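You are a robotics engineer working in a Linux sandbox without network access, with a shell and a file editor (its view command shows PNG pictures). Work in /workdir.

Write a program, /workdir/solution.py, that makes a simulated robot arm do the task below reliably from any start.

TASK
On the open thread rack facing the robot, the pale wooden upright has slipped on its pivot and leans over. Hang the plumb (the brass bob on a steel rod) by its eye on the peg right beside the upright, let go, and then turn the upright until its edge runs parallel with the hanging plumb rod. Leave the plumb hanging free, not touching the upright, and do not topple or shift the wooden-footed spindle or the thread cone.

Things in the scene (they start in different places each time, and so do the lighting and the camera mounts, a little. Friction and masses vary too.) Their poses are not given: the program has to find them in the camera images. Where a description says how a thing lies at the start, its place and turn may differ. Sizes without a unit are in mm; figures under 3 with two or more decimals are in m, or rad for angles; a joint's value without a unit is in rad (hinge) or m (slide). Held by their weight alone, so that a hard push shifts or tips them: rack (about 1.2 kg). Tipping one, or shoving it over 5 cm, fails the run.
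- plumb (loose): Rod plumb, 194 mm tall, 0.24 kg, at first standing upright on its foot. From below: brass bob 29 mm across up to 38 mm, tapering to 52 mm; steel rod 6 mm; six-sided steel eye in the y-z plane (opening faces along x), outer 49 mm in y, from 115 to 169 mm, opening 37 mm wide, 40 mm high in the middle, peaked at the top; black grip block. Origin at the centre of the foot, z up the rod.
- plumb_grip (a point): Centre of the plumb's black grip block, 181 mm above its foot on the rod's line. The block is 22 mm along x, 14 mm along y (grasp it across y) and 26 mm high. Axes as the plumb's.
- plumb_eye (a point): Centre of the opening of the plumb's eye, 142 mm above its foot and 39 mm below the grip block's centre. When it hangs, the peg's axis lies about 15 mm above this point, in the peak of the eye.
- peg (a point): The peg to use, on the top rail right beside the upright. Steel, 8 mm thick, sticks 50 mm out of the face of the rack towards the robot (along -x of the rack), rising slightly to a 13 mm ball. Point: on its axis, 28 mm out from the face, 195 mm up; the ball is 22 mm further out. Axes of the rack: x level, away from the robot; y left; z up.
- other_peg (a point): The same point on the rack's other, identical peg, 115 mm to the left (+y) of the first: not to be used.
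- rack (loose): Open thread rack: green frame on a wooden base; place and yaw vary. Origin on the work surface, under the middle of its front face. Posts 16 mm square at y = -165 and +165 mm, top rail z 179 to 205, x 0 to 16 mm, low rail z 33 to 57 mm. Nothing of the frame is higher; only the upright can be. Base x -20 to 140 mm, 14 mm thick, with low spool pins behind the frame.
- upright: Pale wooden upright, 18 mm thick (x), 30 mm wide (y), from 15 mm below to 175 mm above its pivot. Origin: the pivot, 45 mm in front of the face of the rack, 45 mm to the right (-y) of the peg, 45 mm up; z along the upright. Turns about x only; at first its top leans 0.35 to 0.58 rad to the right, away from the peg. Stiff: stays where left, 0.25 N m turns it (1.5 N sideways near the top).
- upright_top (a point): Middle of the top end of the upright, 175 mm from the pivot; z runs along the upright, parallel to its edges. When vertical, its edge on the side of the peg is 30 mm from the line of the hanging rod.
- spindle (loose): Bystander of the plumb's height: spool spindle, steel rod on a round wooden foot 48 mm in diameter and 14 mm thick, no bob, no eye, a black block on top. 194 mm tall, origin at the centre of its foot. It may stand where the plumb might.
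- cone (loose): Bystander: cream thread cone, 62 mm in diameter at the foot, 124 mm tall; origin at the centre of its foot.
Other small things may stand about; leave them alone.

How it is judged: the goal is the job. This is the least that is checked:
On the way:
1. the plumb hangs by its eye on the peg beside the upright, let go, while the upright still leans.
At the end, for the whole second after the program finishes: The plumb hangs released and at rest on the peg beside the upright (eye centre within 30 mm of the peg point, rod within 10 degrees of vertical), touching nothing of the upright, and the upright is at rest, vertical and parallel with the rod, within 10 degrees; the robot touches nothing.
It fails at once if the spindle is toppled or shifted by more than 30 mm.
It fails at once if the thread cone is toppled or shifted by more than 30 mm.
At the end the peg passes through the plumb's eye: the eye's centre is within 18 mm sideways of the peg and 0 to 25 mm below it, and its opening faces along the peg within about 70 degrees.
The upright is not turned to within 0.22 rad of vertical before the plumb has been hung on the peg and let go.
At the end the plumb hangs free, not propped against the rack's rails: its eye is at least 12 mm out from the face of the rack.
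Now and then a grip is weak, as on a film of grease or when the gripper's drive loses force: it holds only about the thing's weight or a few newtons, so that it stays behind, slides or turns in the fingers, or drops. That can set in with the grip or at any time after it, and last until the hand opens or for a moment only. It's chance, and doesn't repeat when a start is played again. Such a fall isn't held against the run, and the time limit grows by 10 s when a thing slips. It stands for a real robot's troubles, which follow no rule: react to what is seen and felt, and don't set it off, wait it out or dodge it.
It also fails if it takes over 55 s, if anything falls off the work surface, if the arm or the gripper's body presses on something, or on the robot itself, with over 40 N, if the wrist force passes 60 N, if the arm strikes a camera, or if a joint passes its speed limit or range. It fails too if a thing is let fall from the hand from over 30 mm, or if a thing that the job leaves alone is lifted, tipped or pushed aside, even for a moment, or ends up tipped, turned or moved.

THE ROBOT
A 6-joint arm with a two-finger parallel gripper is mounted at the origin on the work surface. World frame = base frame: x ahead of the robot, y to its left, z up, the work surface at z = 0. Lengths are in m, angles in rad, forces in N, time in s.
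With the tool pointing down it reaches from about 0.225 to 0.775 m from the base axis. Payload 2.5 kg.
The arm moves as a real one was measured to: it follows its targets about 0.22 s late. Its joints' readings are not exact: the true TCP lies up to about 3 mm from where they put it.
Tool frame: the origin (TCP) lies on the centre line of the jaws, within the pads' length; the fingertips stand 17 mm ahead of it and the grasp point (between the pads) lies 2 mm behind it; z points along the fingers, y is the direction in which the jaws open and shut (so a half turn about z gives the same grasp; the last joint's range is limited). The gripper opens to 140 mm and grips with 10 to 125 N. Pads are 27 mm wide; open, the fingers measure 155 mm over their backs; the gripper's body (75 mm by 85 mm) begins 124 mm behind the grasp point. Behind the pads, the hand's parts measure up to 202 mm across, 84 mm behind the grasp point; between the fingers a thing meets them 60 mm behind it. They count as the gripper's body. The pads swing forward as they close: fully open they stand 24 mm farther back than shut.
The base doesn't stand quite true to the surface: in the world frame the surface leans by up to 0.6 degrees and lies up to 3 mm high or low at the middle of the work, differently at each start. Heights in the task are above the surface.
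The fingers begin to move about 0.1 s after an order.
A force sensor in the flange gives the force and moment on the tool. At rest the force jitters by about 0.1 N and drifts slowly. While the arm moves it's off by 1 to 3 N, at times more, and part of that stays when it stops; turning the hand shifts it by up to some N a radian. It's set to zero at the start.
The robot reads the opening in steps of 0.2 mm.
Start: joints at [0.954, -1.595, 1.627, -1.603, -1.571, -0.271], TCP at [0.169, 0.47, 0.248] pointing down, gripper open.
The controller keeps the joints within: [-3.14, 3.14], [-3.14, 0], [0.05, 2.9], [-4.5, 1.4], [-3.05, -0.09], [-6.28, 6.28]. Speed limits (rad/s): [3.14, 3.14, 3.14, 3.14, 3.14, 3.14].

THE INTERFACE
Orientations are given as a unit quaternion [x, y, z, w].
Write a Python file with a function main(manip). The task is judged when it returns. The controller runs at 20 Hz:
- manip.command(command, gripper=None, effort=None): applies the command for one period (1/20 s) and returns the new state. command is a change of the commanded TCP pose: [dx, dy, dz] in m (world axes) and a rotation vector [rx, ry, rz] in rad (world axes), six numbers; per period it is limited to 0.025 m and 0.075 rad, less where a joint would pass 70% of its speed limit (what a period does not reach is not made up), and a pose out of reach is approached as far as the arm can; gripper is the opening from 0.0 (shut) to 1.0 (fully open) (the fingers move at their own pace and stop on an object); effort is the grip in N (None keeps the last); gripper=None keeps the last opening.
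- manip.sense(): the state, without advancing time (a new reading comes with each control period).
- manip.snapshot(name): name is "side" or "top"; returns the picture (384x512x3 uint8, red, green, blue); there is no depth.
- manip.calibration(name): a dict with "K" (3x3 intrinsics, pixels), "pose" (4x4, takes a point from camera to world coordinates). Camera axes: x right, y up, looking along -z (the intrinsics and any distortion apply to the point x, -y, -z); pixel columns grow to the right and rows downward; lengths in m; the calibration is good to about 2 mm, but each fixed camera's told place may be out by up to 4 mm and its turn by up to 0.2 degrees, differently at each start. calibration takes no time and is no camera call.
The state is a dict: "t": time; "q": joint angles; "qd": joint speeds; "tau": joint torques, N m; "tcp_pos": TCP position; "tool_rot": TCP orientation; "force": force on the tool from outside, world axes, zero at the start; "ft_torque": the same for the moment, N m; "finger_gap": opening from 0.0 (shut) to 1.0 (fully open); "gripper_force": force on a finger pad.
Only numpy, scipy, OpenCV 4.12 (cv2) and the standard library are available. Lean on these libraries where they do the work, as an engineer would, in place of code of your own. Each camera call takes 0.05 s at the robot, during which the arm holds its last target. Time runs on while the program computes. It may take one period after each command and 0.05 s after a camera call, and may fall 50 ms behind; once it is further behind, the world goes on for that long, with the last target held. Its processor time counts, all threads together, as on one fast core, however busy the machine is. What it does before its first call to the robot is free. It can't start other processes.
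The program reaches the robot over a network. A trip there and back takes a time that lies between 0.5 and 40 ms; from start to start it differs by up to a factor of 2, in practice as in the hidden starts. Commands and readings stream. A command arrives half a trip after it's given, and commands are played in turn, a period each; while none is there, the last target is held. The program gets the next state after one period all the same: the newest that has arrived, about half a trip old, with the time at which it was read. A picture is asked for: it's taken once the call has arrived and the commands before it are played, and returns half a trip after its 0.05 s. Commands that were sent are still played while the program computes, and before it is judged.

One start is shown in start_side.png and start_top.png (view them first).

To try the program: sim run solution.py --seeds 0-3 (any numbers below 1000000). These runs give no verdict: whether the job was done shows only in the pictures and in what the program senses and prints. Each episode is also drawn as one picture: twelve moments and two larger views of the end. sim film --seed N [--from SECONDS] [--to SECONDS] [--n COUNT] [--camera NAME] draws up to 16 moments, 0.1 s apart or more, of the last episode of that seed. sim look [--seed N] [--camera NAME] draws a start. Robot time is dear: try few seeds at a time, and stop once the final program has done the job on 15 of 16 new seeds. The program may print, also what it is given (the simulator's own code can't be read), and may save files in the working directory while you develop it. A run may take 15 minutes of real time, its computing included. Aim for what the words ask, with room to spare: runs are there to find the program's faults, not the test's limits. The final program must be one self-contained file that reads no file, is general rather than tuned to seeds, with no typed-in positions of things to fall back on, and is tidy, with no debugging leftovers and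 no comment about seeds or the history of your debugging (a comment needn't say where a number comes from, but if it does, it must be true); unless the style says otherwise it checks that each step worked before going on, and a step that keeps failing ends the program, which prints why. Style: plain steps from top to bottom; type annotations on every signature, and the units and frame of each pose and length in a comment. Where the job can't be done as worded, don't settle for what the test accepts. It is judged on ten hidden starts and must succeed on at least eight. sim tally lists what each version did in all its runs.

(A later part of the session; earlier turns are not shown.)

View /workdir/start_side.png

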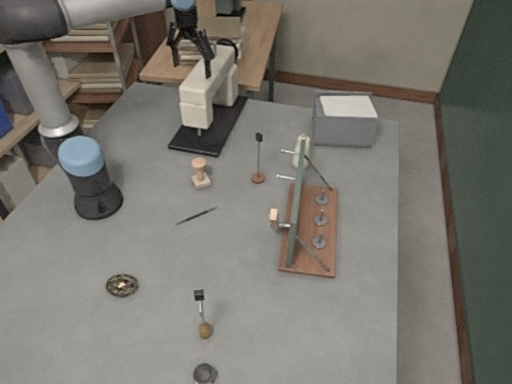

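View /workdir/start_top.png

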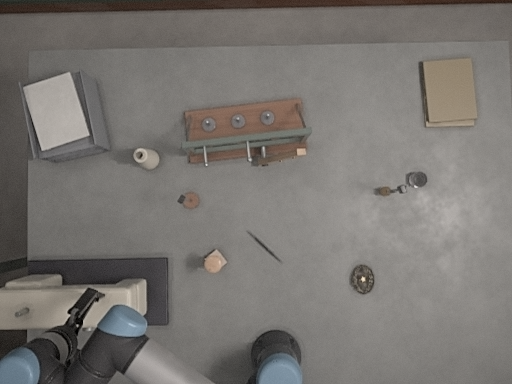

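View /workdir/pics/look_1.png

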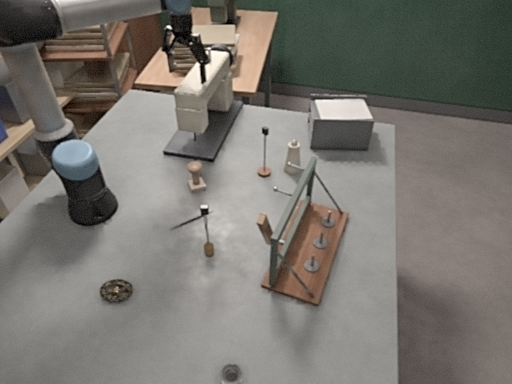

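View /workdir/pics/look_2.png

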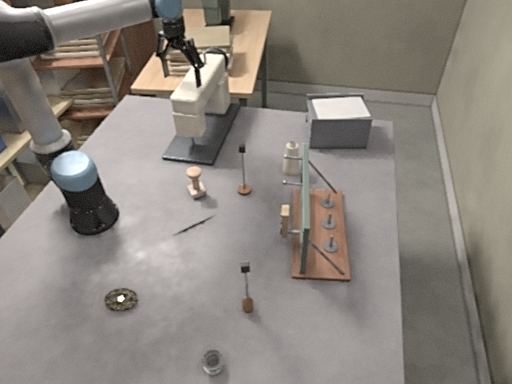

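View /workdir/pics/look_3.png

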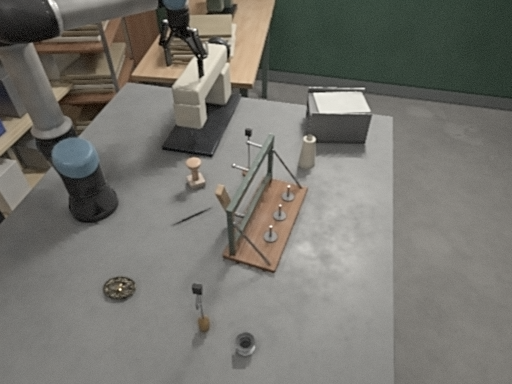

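```bash
cd /workdir; mkdir -p data; cat > grab.py <<'E'
import numpy as np, pickle, time, os
def main(manip):
    d={}
    for n in ("side","top"):
        d[n]=[manip.snapshot(n) for _ in range(3)]
        d[n+"_cal"]=manip.calibration(n)
    d["state"]=manip.sense()
    k=len(os.listdir("/workdir/data"))
    fn="/workdir/data/s_%d.pkl"%(time.time()*1000)
    pickle.dump(d,open(fn,"wb"))
    print(fn,d["side_cal"],d["top_cal"],d["state"])
E
time sim run grab.py --seeds 0-1; ls data pics
```

```text
seed 0: ran (1.72 s)
  peaks (forces smoothed over 0.04 s; joint_speed as a share of its limit): {'wrist_N': 0.02, 'joint_speed': 0.0}
  printed:
    /workdir/data/s_1799217357522.pkl {'K': array([[402.25642701,   0.        , 258.18630729],
           [  0.        , 402.25642701, 198.55956384],
           [  0.        ,   0.        ,   1.        ]]), 'pose': array([[ 0.97263134, -0.16487785,  0.16371793,  0.72154139],
           [ 0.23217716,  0.66218739, -0.71246166, -0.77940549],
           [ 0.0090572 ,  0.73097411,  0.68234509,  0.91831688],
           [ 0.        ,  0.        ,  0.        ,  1.        ]])} {'K': array([[461.63021443,   0.        , 253.71550247],
           [  0.        , 461.63021443, 184.06539451],
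           [  0.        ,   0.        ,   1.        ]]), 'pose': array([[-0.00593028,  0.99685169, -0.07906669,  0.43461615],
           [-0.99997589, -0.00619726, -0.0031317 ,  0.02417269],
           [-0.00361184,  0.07904622,  0.99686441,  1.38713866],
           [ 0.        ,  0.        ,  0.        ,  1.        ]])} {'t': 0.4083, 'q': array([ 0.9537  , -1.5945  ,  1.6272  , -1.6035  , -1.5708  , -0.271296]), 'qd': array([-0.00016095,  0.00032419,  0.0009273 , -0.00023372,  0.00028999,
           -0.00041351]), 'tau': array([-7.38788826e-03, -2.27560956e+01, -2.37033656e+01, -2.62861328e+00,
           -1.22443791e-02,  6.57410956e-03]), 'tcp_pos': array([0.16947145, 0.47041241, 0.24819886]), 'tool_rot': array([8.18214439e-01, 5.74913151e-01, 2.34529219e-06, 1.11616415e-06]), 'force': array([-0.23600839, -0.14550248,  0.05629323]), 'ft_torque': array([-0.00437015,  0.00081058, -0.00809871]), 'gripper_force': 0.0, 'finger_gap': 0.9997499999999999}
seed 1: ran (1.7 s)
  peaks (forces smoothed over 0.04 s; joint_speed as a share of its limit): {'wrist_N': 0.02, 'joint_speed': 0.0}
  printed:
    /workdir/data/s_1799217357099.pkl {'K': array([[402.25642701,   0.        , 258.18630729],
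           [  0.        , 402.25642701, 198.55956384],
           [  0.        ,   0.        ,   1.        ]]), 'pose': array([[ 0.97751282, -0.12508985,  0.16976811,  0.72827867],
           [ 0.2089615 ,  0.68282316, -0.70006259, -0.75889309],
           [-0.02835087,  0.71979515,  0.69360735,  0.93414375],
           [ 0.        ,  0.        ,  0.        ,  1.        ]])} {'K': array([[461.63021443,   0.        , 253.71550247],
           [  0.        , 461.63021443, 184.06539451],
           [  0.        ,   0.        ,   1.        ]]), 'pose': array([[-2.05363833e-02,  9.96690551e-01, -7.86524146e-02,
             4.30120217e-01],
           [-9.99789049e-01, -2.04460308e-02,  1.95398236e-03,
             4.21646106e-02],
           [ 3.39386066e-04,  7.86759505e-02,  9.96900185e-01,
             1.40853206e+00],
           [ 0.00000000e+00,  0.00000000e+00,  0.00000000e+00,
             1.00000000e+00]])} {'t': 0.3917, 'q': array([ 0.9537  , -1.5945  ,  1.6272  , -1.6035  , -1.5708  , -0.271296]), 'qd': array([-0.00019074, -0.00013093,  0.00100258,  0.00020142, -0.0004758 ,
           -0.00057863]), 'tau': array([-2.47461772e-01, -2.23362334e+01, -2.37240567e+01, -2.65075948e+00,
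           -1.41445109e-02, -7.49540989e-03]), 'tcp_pos': array([0.16947145, 0.47041241, 0.24819886]), 'tool_rot': array([8.18214439e-01, 5.74913151e-01, 2.34529219e-06, 1.11616415e-06]), 'force': array([-0.03145961, -0.05727503, -0.13074122]), 'ft_torque': array([0.00484717, 0.00388698, 0.0018189 ]), 'gripper_force': 0.0, 'finger_gap': 0.9997499999999999}
2 run
data:
s_1799217357099.pkl
s_1799217357522.pkl

pics:
look_1.png
look_2.png
look_3.png

real	0m7.980s
user	0m0.064s
sys	0m0.008s
```

```bash
cd /workdir; rm data/*; cat > grab.py <<'E'
import numpy as np, pickle, time, os, random
def main(manip):
    d={}
    for n in ("side","top"):
        d[n]=[manip.snapshot(n) for _ in range(4)]
        d[n+"_cal"]=manip.calibration(n)
    d["state"]=manip.sense()
    fn="/workdir/data/tmp_%d.pkl"%(abs(hash(d["top_cal"]["pose"].tobytes())))
    pickle.dump(d,open(fn,"wb"))
    print("FILE",fn)
E
cat > ren.py <<'E'
import sys,re,os
seed=None
for l in sys.stdin:
    print(l,end="")
    m=re.match(r"seed (\d+)",l)
    if m: seed=int(m.group(1))
    m=re.search(r"FILE (\S+)",l)
    if m: os.rename(m.group(1),os.path.dirname(m.group(1))+"/s%d.pkl"%seed)
E
time sim run grab.py --seeds 0-23 | python3 ren.py | tail -3; ls data pics
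```

```text
  printed:
    FILE /workdir/data/tmp_8223841709482018481.pkl
24 run
data:
s0.pkl
s1.pkl
s10.pkl
s11.pkl
s12.pkl
s13.pkl
s14.pkl
s15.pkl
s16.pkl
s17.pkl
s18.pkl
s19.pkl
s2.pkl
s20.pkl
s21.pkl
s22.pkl
s23.pkl
s3.pkl
s4.pkl
s5.pkl
s6.pkl
s7.pkl
s8.pkl
s9.pkl

pics:
look_1.png
look_2.png
look_3.png

real	1m1.978s
user	0m0.115s
sys	0m0.050s
```

```bash
cd /workdir; cat > mont.py <<'E'
import pickle,numpy as np,cv2
D=[pickle.load(open(f"data/s{i}.pkl","rb")) for i in range(24)]
for n in("top","side"):
  for h in range(2):
    ims=[np.mean(d[n],0).astype(np.uint8) for d in D[12*h:12*h+12]]
    for i,im in enumerate(ims): cv2.putText(im,str(12*h+i),(470,370),0,0.7,(255,255,0),2)
    cv2.imwrite(f"pics/m_{n}{h}.png",np.vstack([np.hstack(ims[r*4:r*4+4]) for r in range(3)])[...,::-1])
d=D[0]
print(np.std(np.array(d["top"],float),0,ddof=1).mean(),np.std(np.array(d["side"],float),0,ddof=1).mean(), [np.mean(x) for x in d["top"]], d["top_cal"].keys())
E
python3 mont.py
```

View /workdir/pics/m_top0.png

View /workdir/pics/m_side0.png

View /workdir/pics/m_top1.png

View /workdir/pics/m_side1.png

```text
1.5079299533583184 2.091723204056083 [np.float64(133.2291225857205), np.float64(133.22616407606336), np.float64(133.23230828179254), np.float64(133.22864447699652)] dict_keys(['K', 'pose'])
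```

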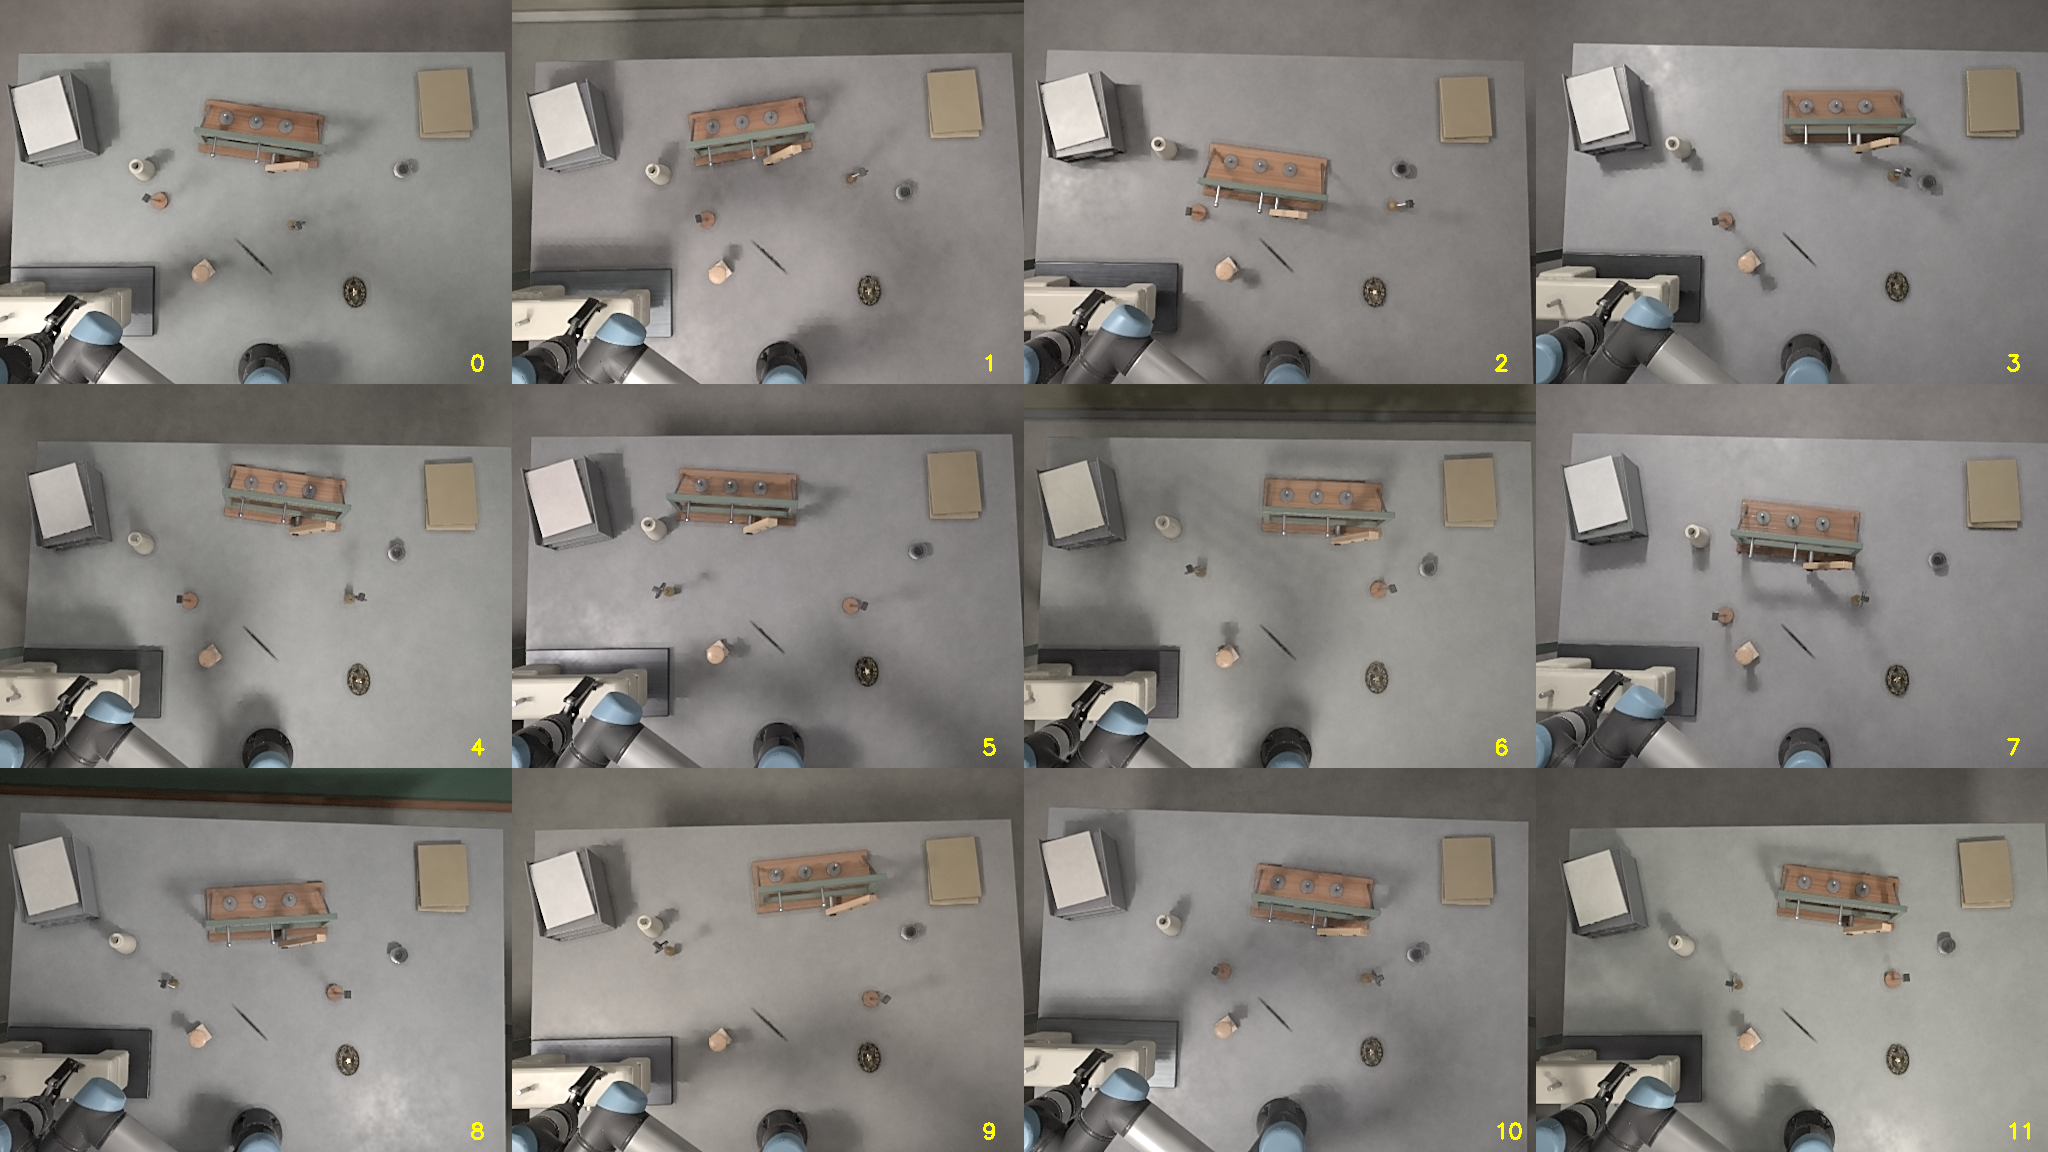

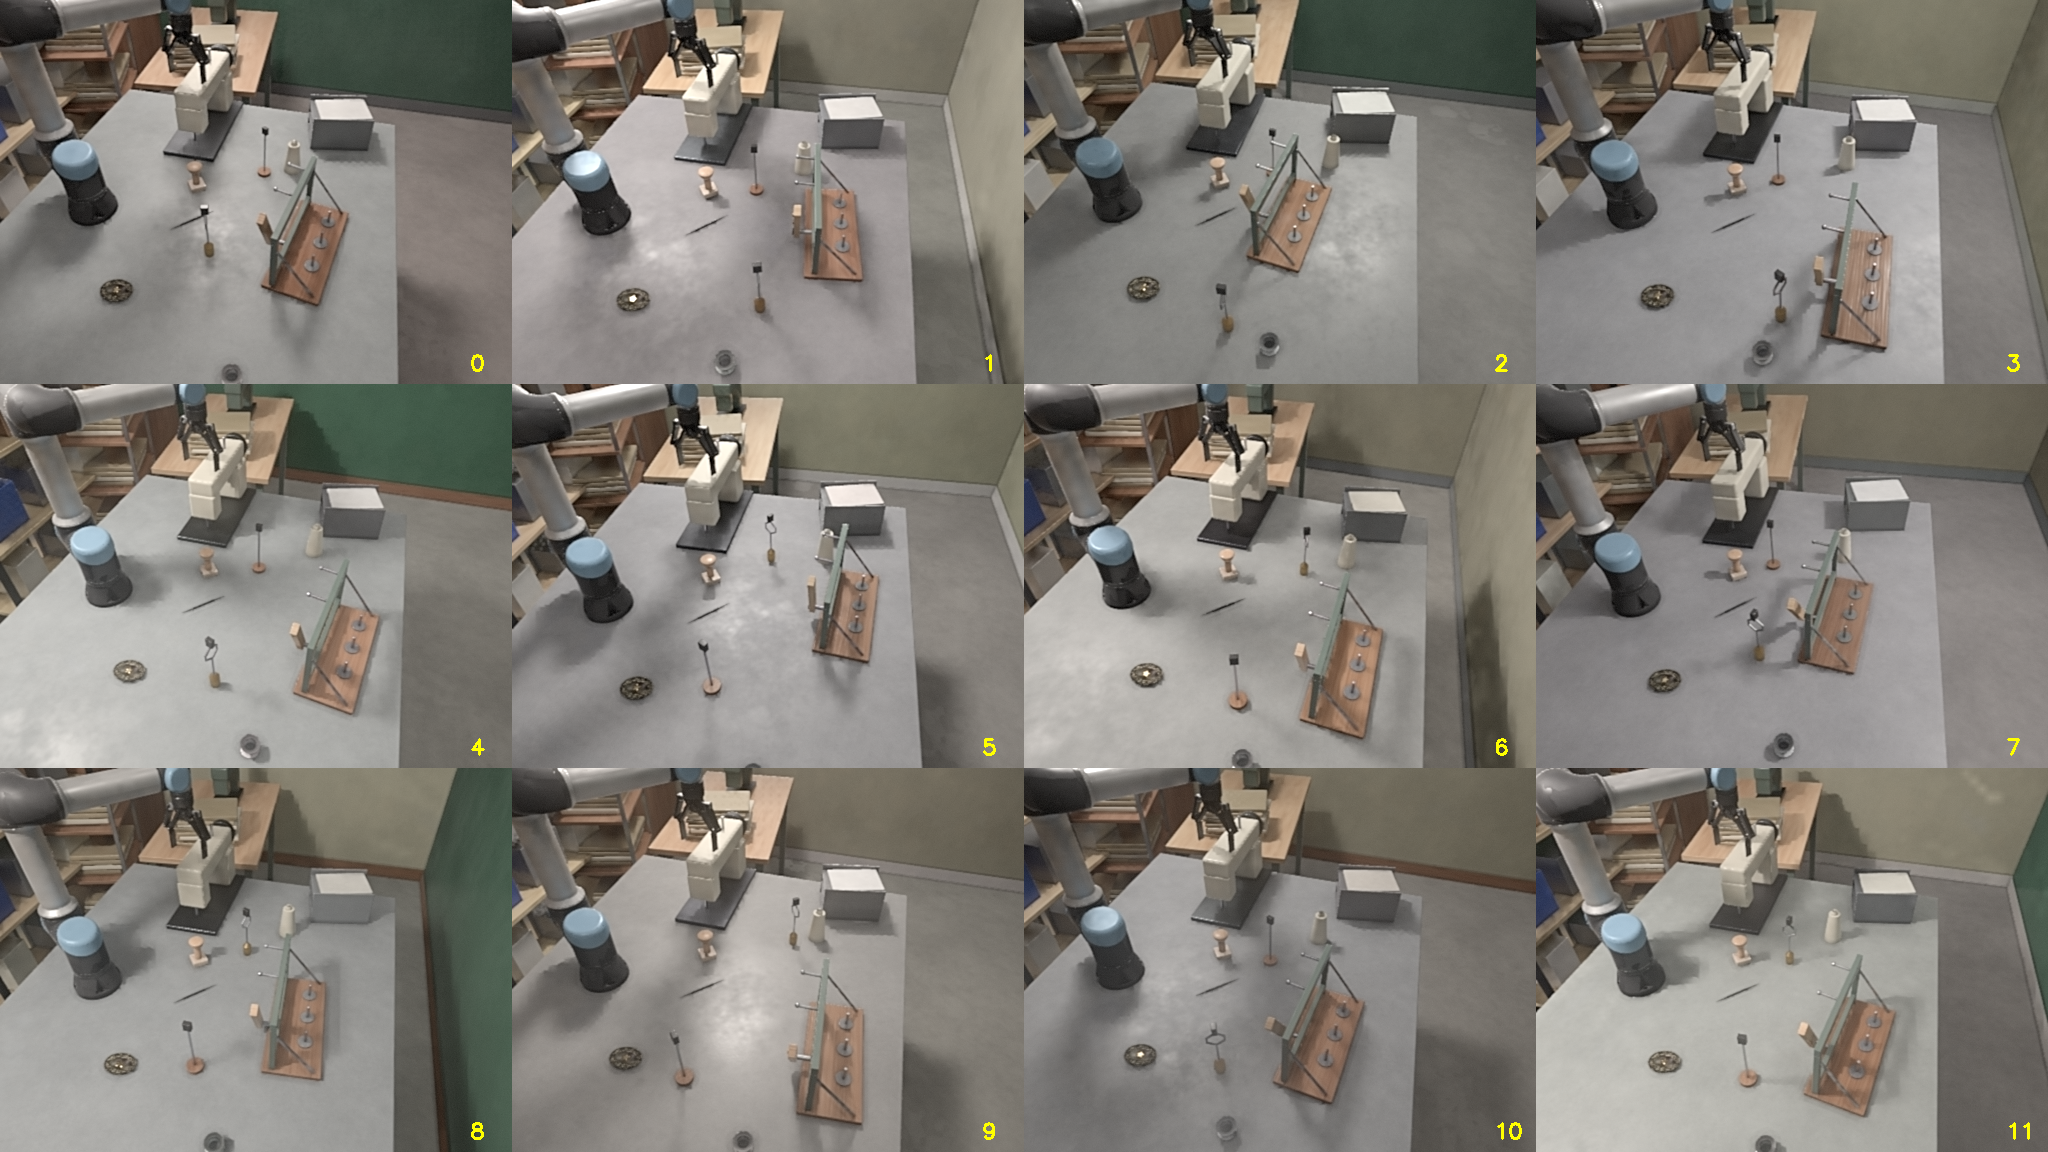

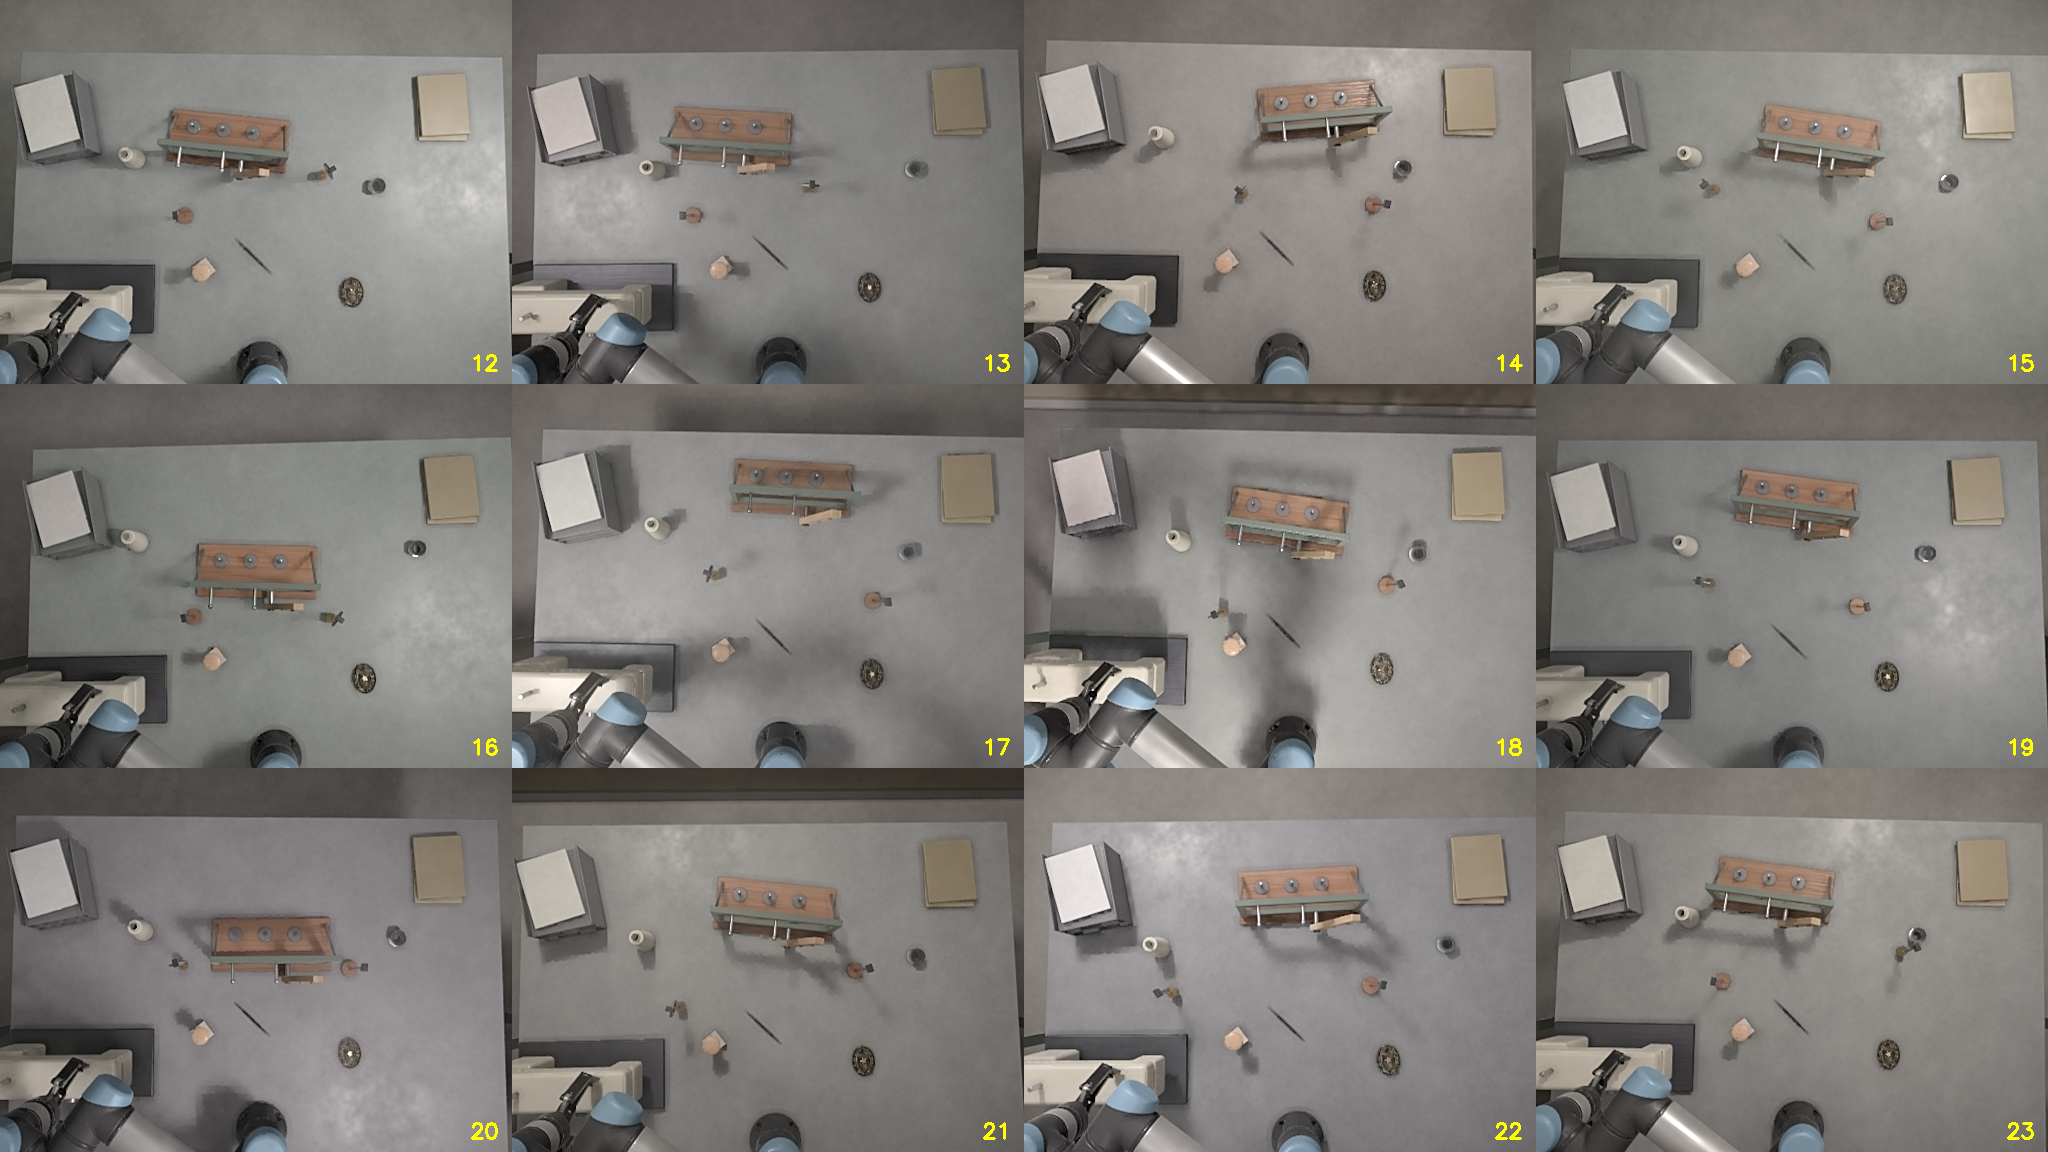

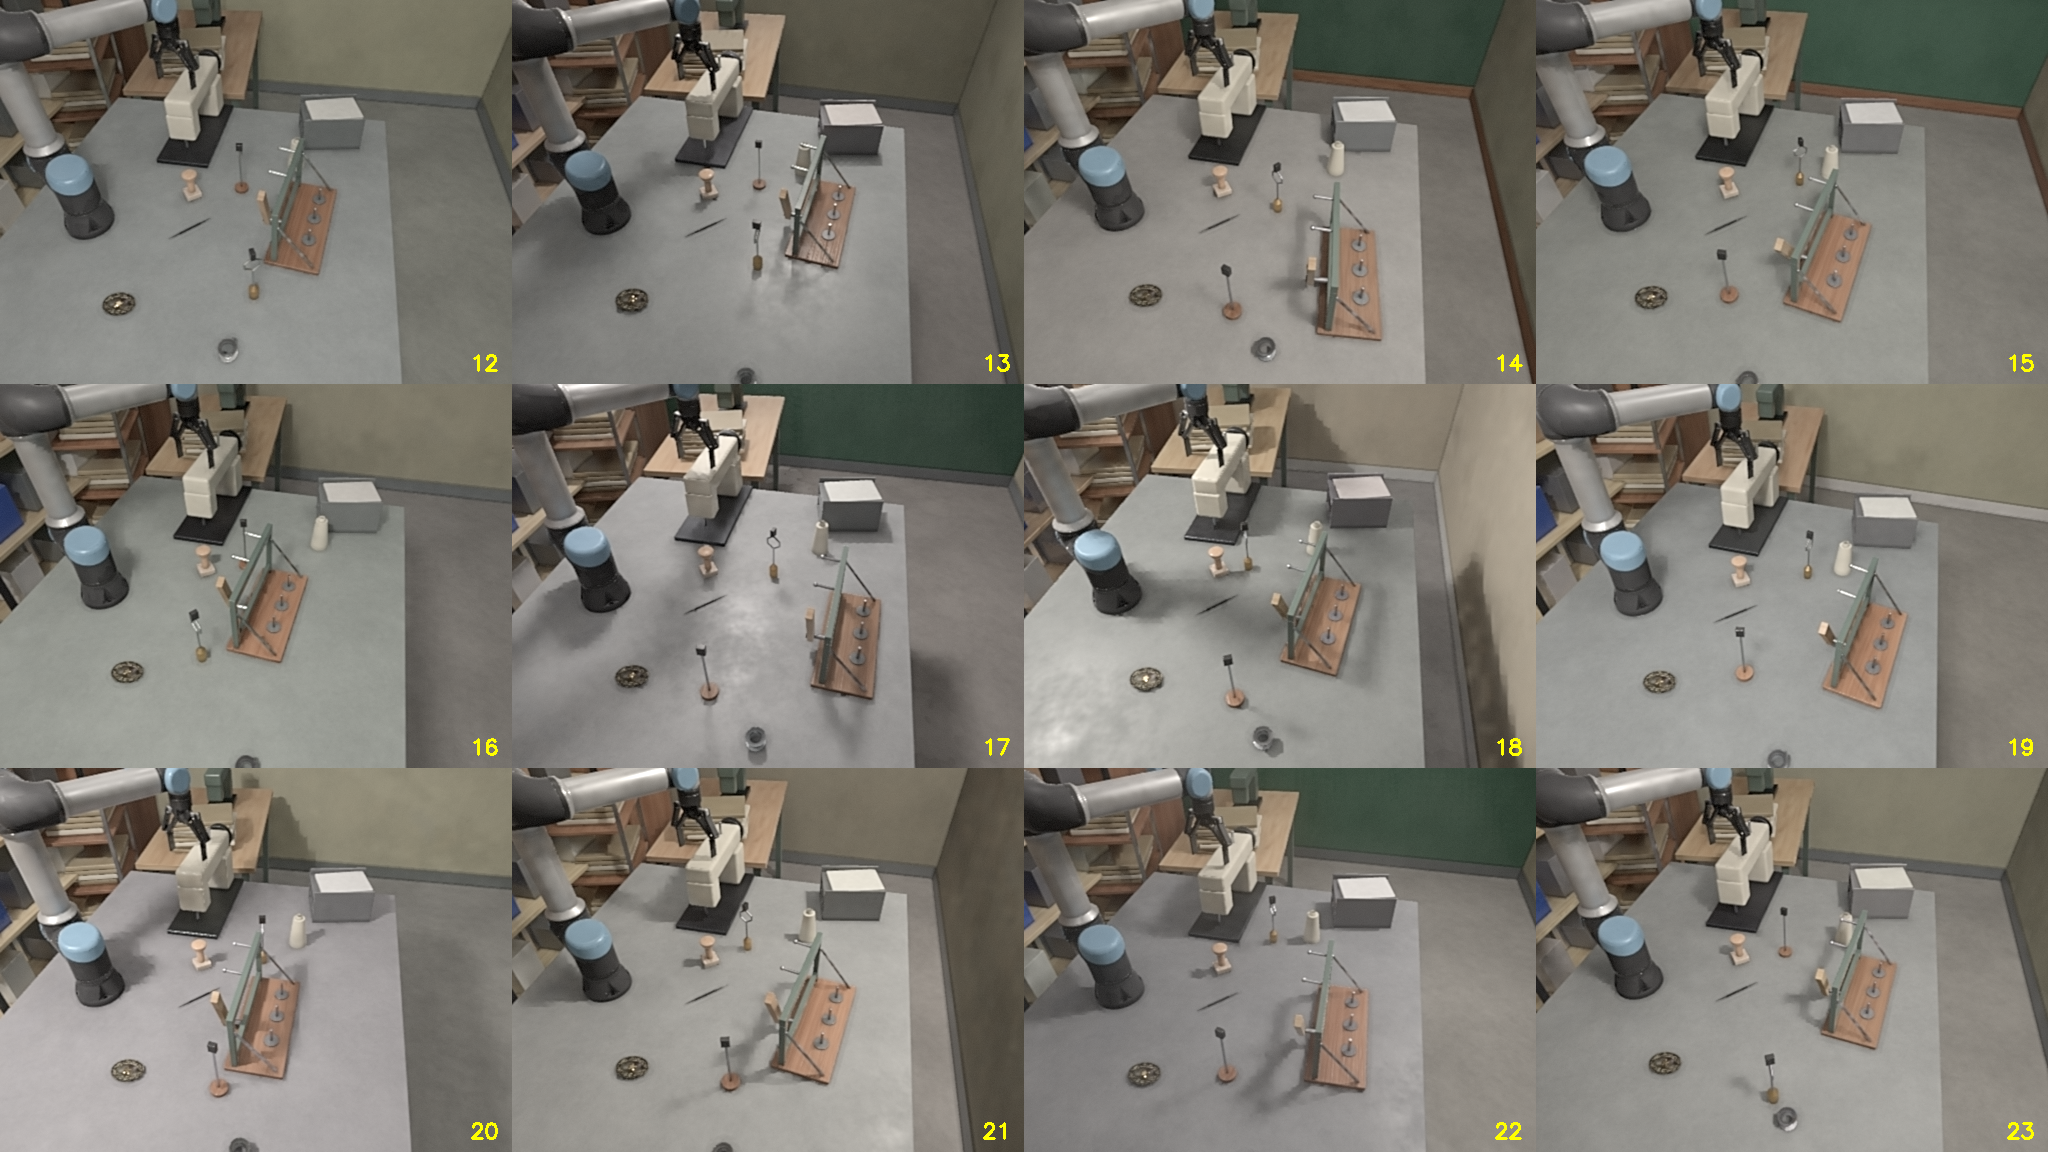

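```bash
cd /workdir; cat > zoom.py <<'E'
import pickle,numpy as np,cv2
D=[pickle.load(open(f"data/s{i}.pkl","rb")) for i in range(24)]
P={0:(295,225),1:(343,176),2:(376,205),3:(362,175),4:(353,213),5:(153,206),6:(172,186),7:(324,215),8:(169,214),9:(154,180),10:(348,209),11:(197,215),12:(321,172),13:(298,186),14:(217,191),15:(175,187),16:(332,234),17:(202,189),18:(195,229),19:(169,197),20:(179,195),21:(165,240),22:(143,224),23:(372,182)}
def proj(c,p):
    q=(np.asarray(p)-c["pose"][:3,3])@c["pose"][:3,:3]
    return np.array([c["K"][0,0]*q[0]/-q[2]+c["K"][0,2],c["K"][1,1]*q[1]/q[2]+c["K"][1,2]])
def back(c,uv,z):
    d=c["pose"][:3,:3]@np.array([(uv[0]-c["K"][0,2])/c["K"][0,0],-(uv[1]-c["K"][1,2])/c["K"][1,1],-1]);o=c["pose"][:3,3]
    return o+d*(z-o[2])/d[2]
T=[]
for i,d in enumerate(D):
    p=back(d["top_cal"],P[i],0.1); print(i,p.round(3))
    t=np.mean(d["top"],0).astype(np.uint8); s=np.mean(d["side"],0).astype(np.uint8)
    u=proj(d["side_cal"],p).round()
    a=cv2.resize(cv2.getRectSubPix(t,(41,31),P[i]),None,fx=6,fy=6,interpolation=cv2.INTER_CUBIC)
    b=cv2.resize(cv2.getRectSubPix(s,(41,67),tuple(u)),None,fx=6,fy=6,interpolation=cv2.INTER_CUBIC)
    T.append(np.vstack([a,b]))
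cv2.imwrite("pics/z.png",np.vstack([np.hstack(T[r*8:r*8+8]) for r in range(3)])[...,::-1])
R=[]
for i,(tu,su) in {0:((260,135),(300,230)),9:((305,115),(315,270)),14:((295,115),(320,260))}.items():
    d=D[i];t=np.mean(d["top"],0).astype(np.uint8); s=np.mean(d["side"],0).astype(np.uint8)
    a=cv2.resize(cv2.getRectSubPix(t,(151,101),tu),None,fx=4.5,fy=4.5,interpolation=cv2.INTER_CUBIC)
    b=cv2.resize(cv2.getRectSubPix(s,(151,181),su),None,fx=4.5,fy=4.5,interpolation=cv2.INTER_CUBIC)
    R.append(np.vstack([a,b]))
cv2.imwrite("pics/zr.png",np.hstack(R)[...,::-1])
E
python3 zoom.py
```

View /workdir/pics/z.png

View /workdir/pics/zr.png

```text
0 [ 0.422 -0.086  0.1  ]
1 [ 0.551 -0.215  0.1  ]
2 [ 0.481 -0.322  0.1  ]
3 [ 0.548 -0.251  0.1  ]
4 [ 0.464 -0.231  0.1  ]
5 [0.467 0.314 0.1  ]
6 [0.533 0.259 0.1  ]
7 [ 0.453 -0.145  0.1  ]
8 [0.441 0.256 0.1  ]
9 [0.562 0.319 0.1  ]
10 [ 0.449 -0.244  0.1  ]
11 [0.447 0.213 0.1  ]
12 [ 0.568 -0.159  0.1  ]
13 [ 0.529 -0.083  0.1  ]
14 [0.489 0.134 0.1  ]
15 [0.51  0.277 0.1  ]
16 [ 0.397 -0.169  0.1  ]
17 [0.504 0.203 0.1  ]
18 [0.38  0.216 0.1  ]
19 [0.507 0.267 0.1  ]
20 [0.49  0.231 0.1  ]
21 [0.397 0.274 0.1  ]
22 [0.423 0.358 0.1  ]
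23 [ 0.53  -0.302  0.1  ]
```

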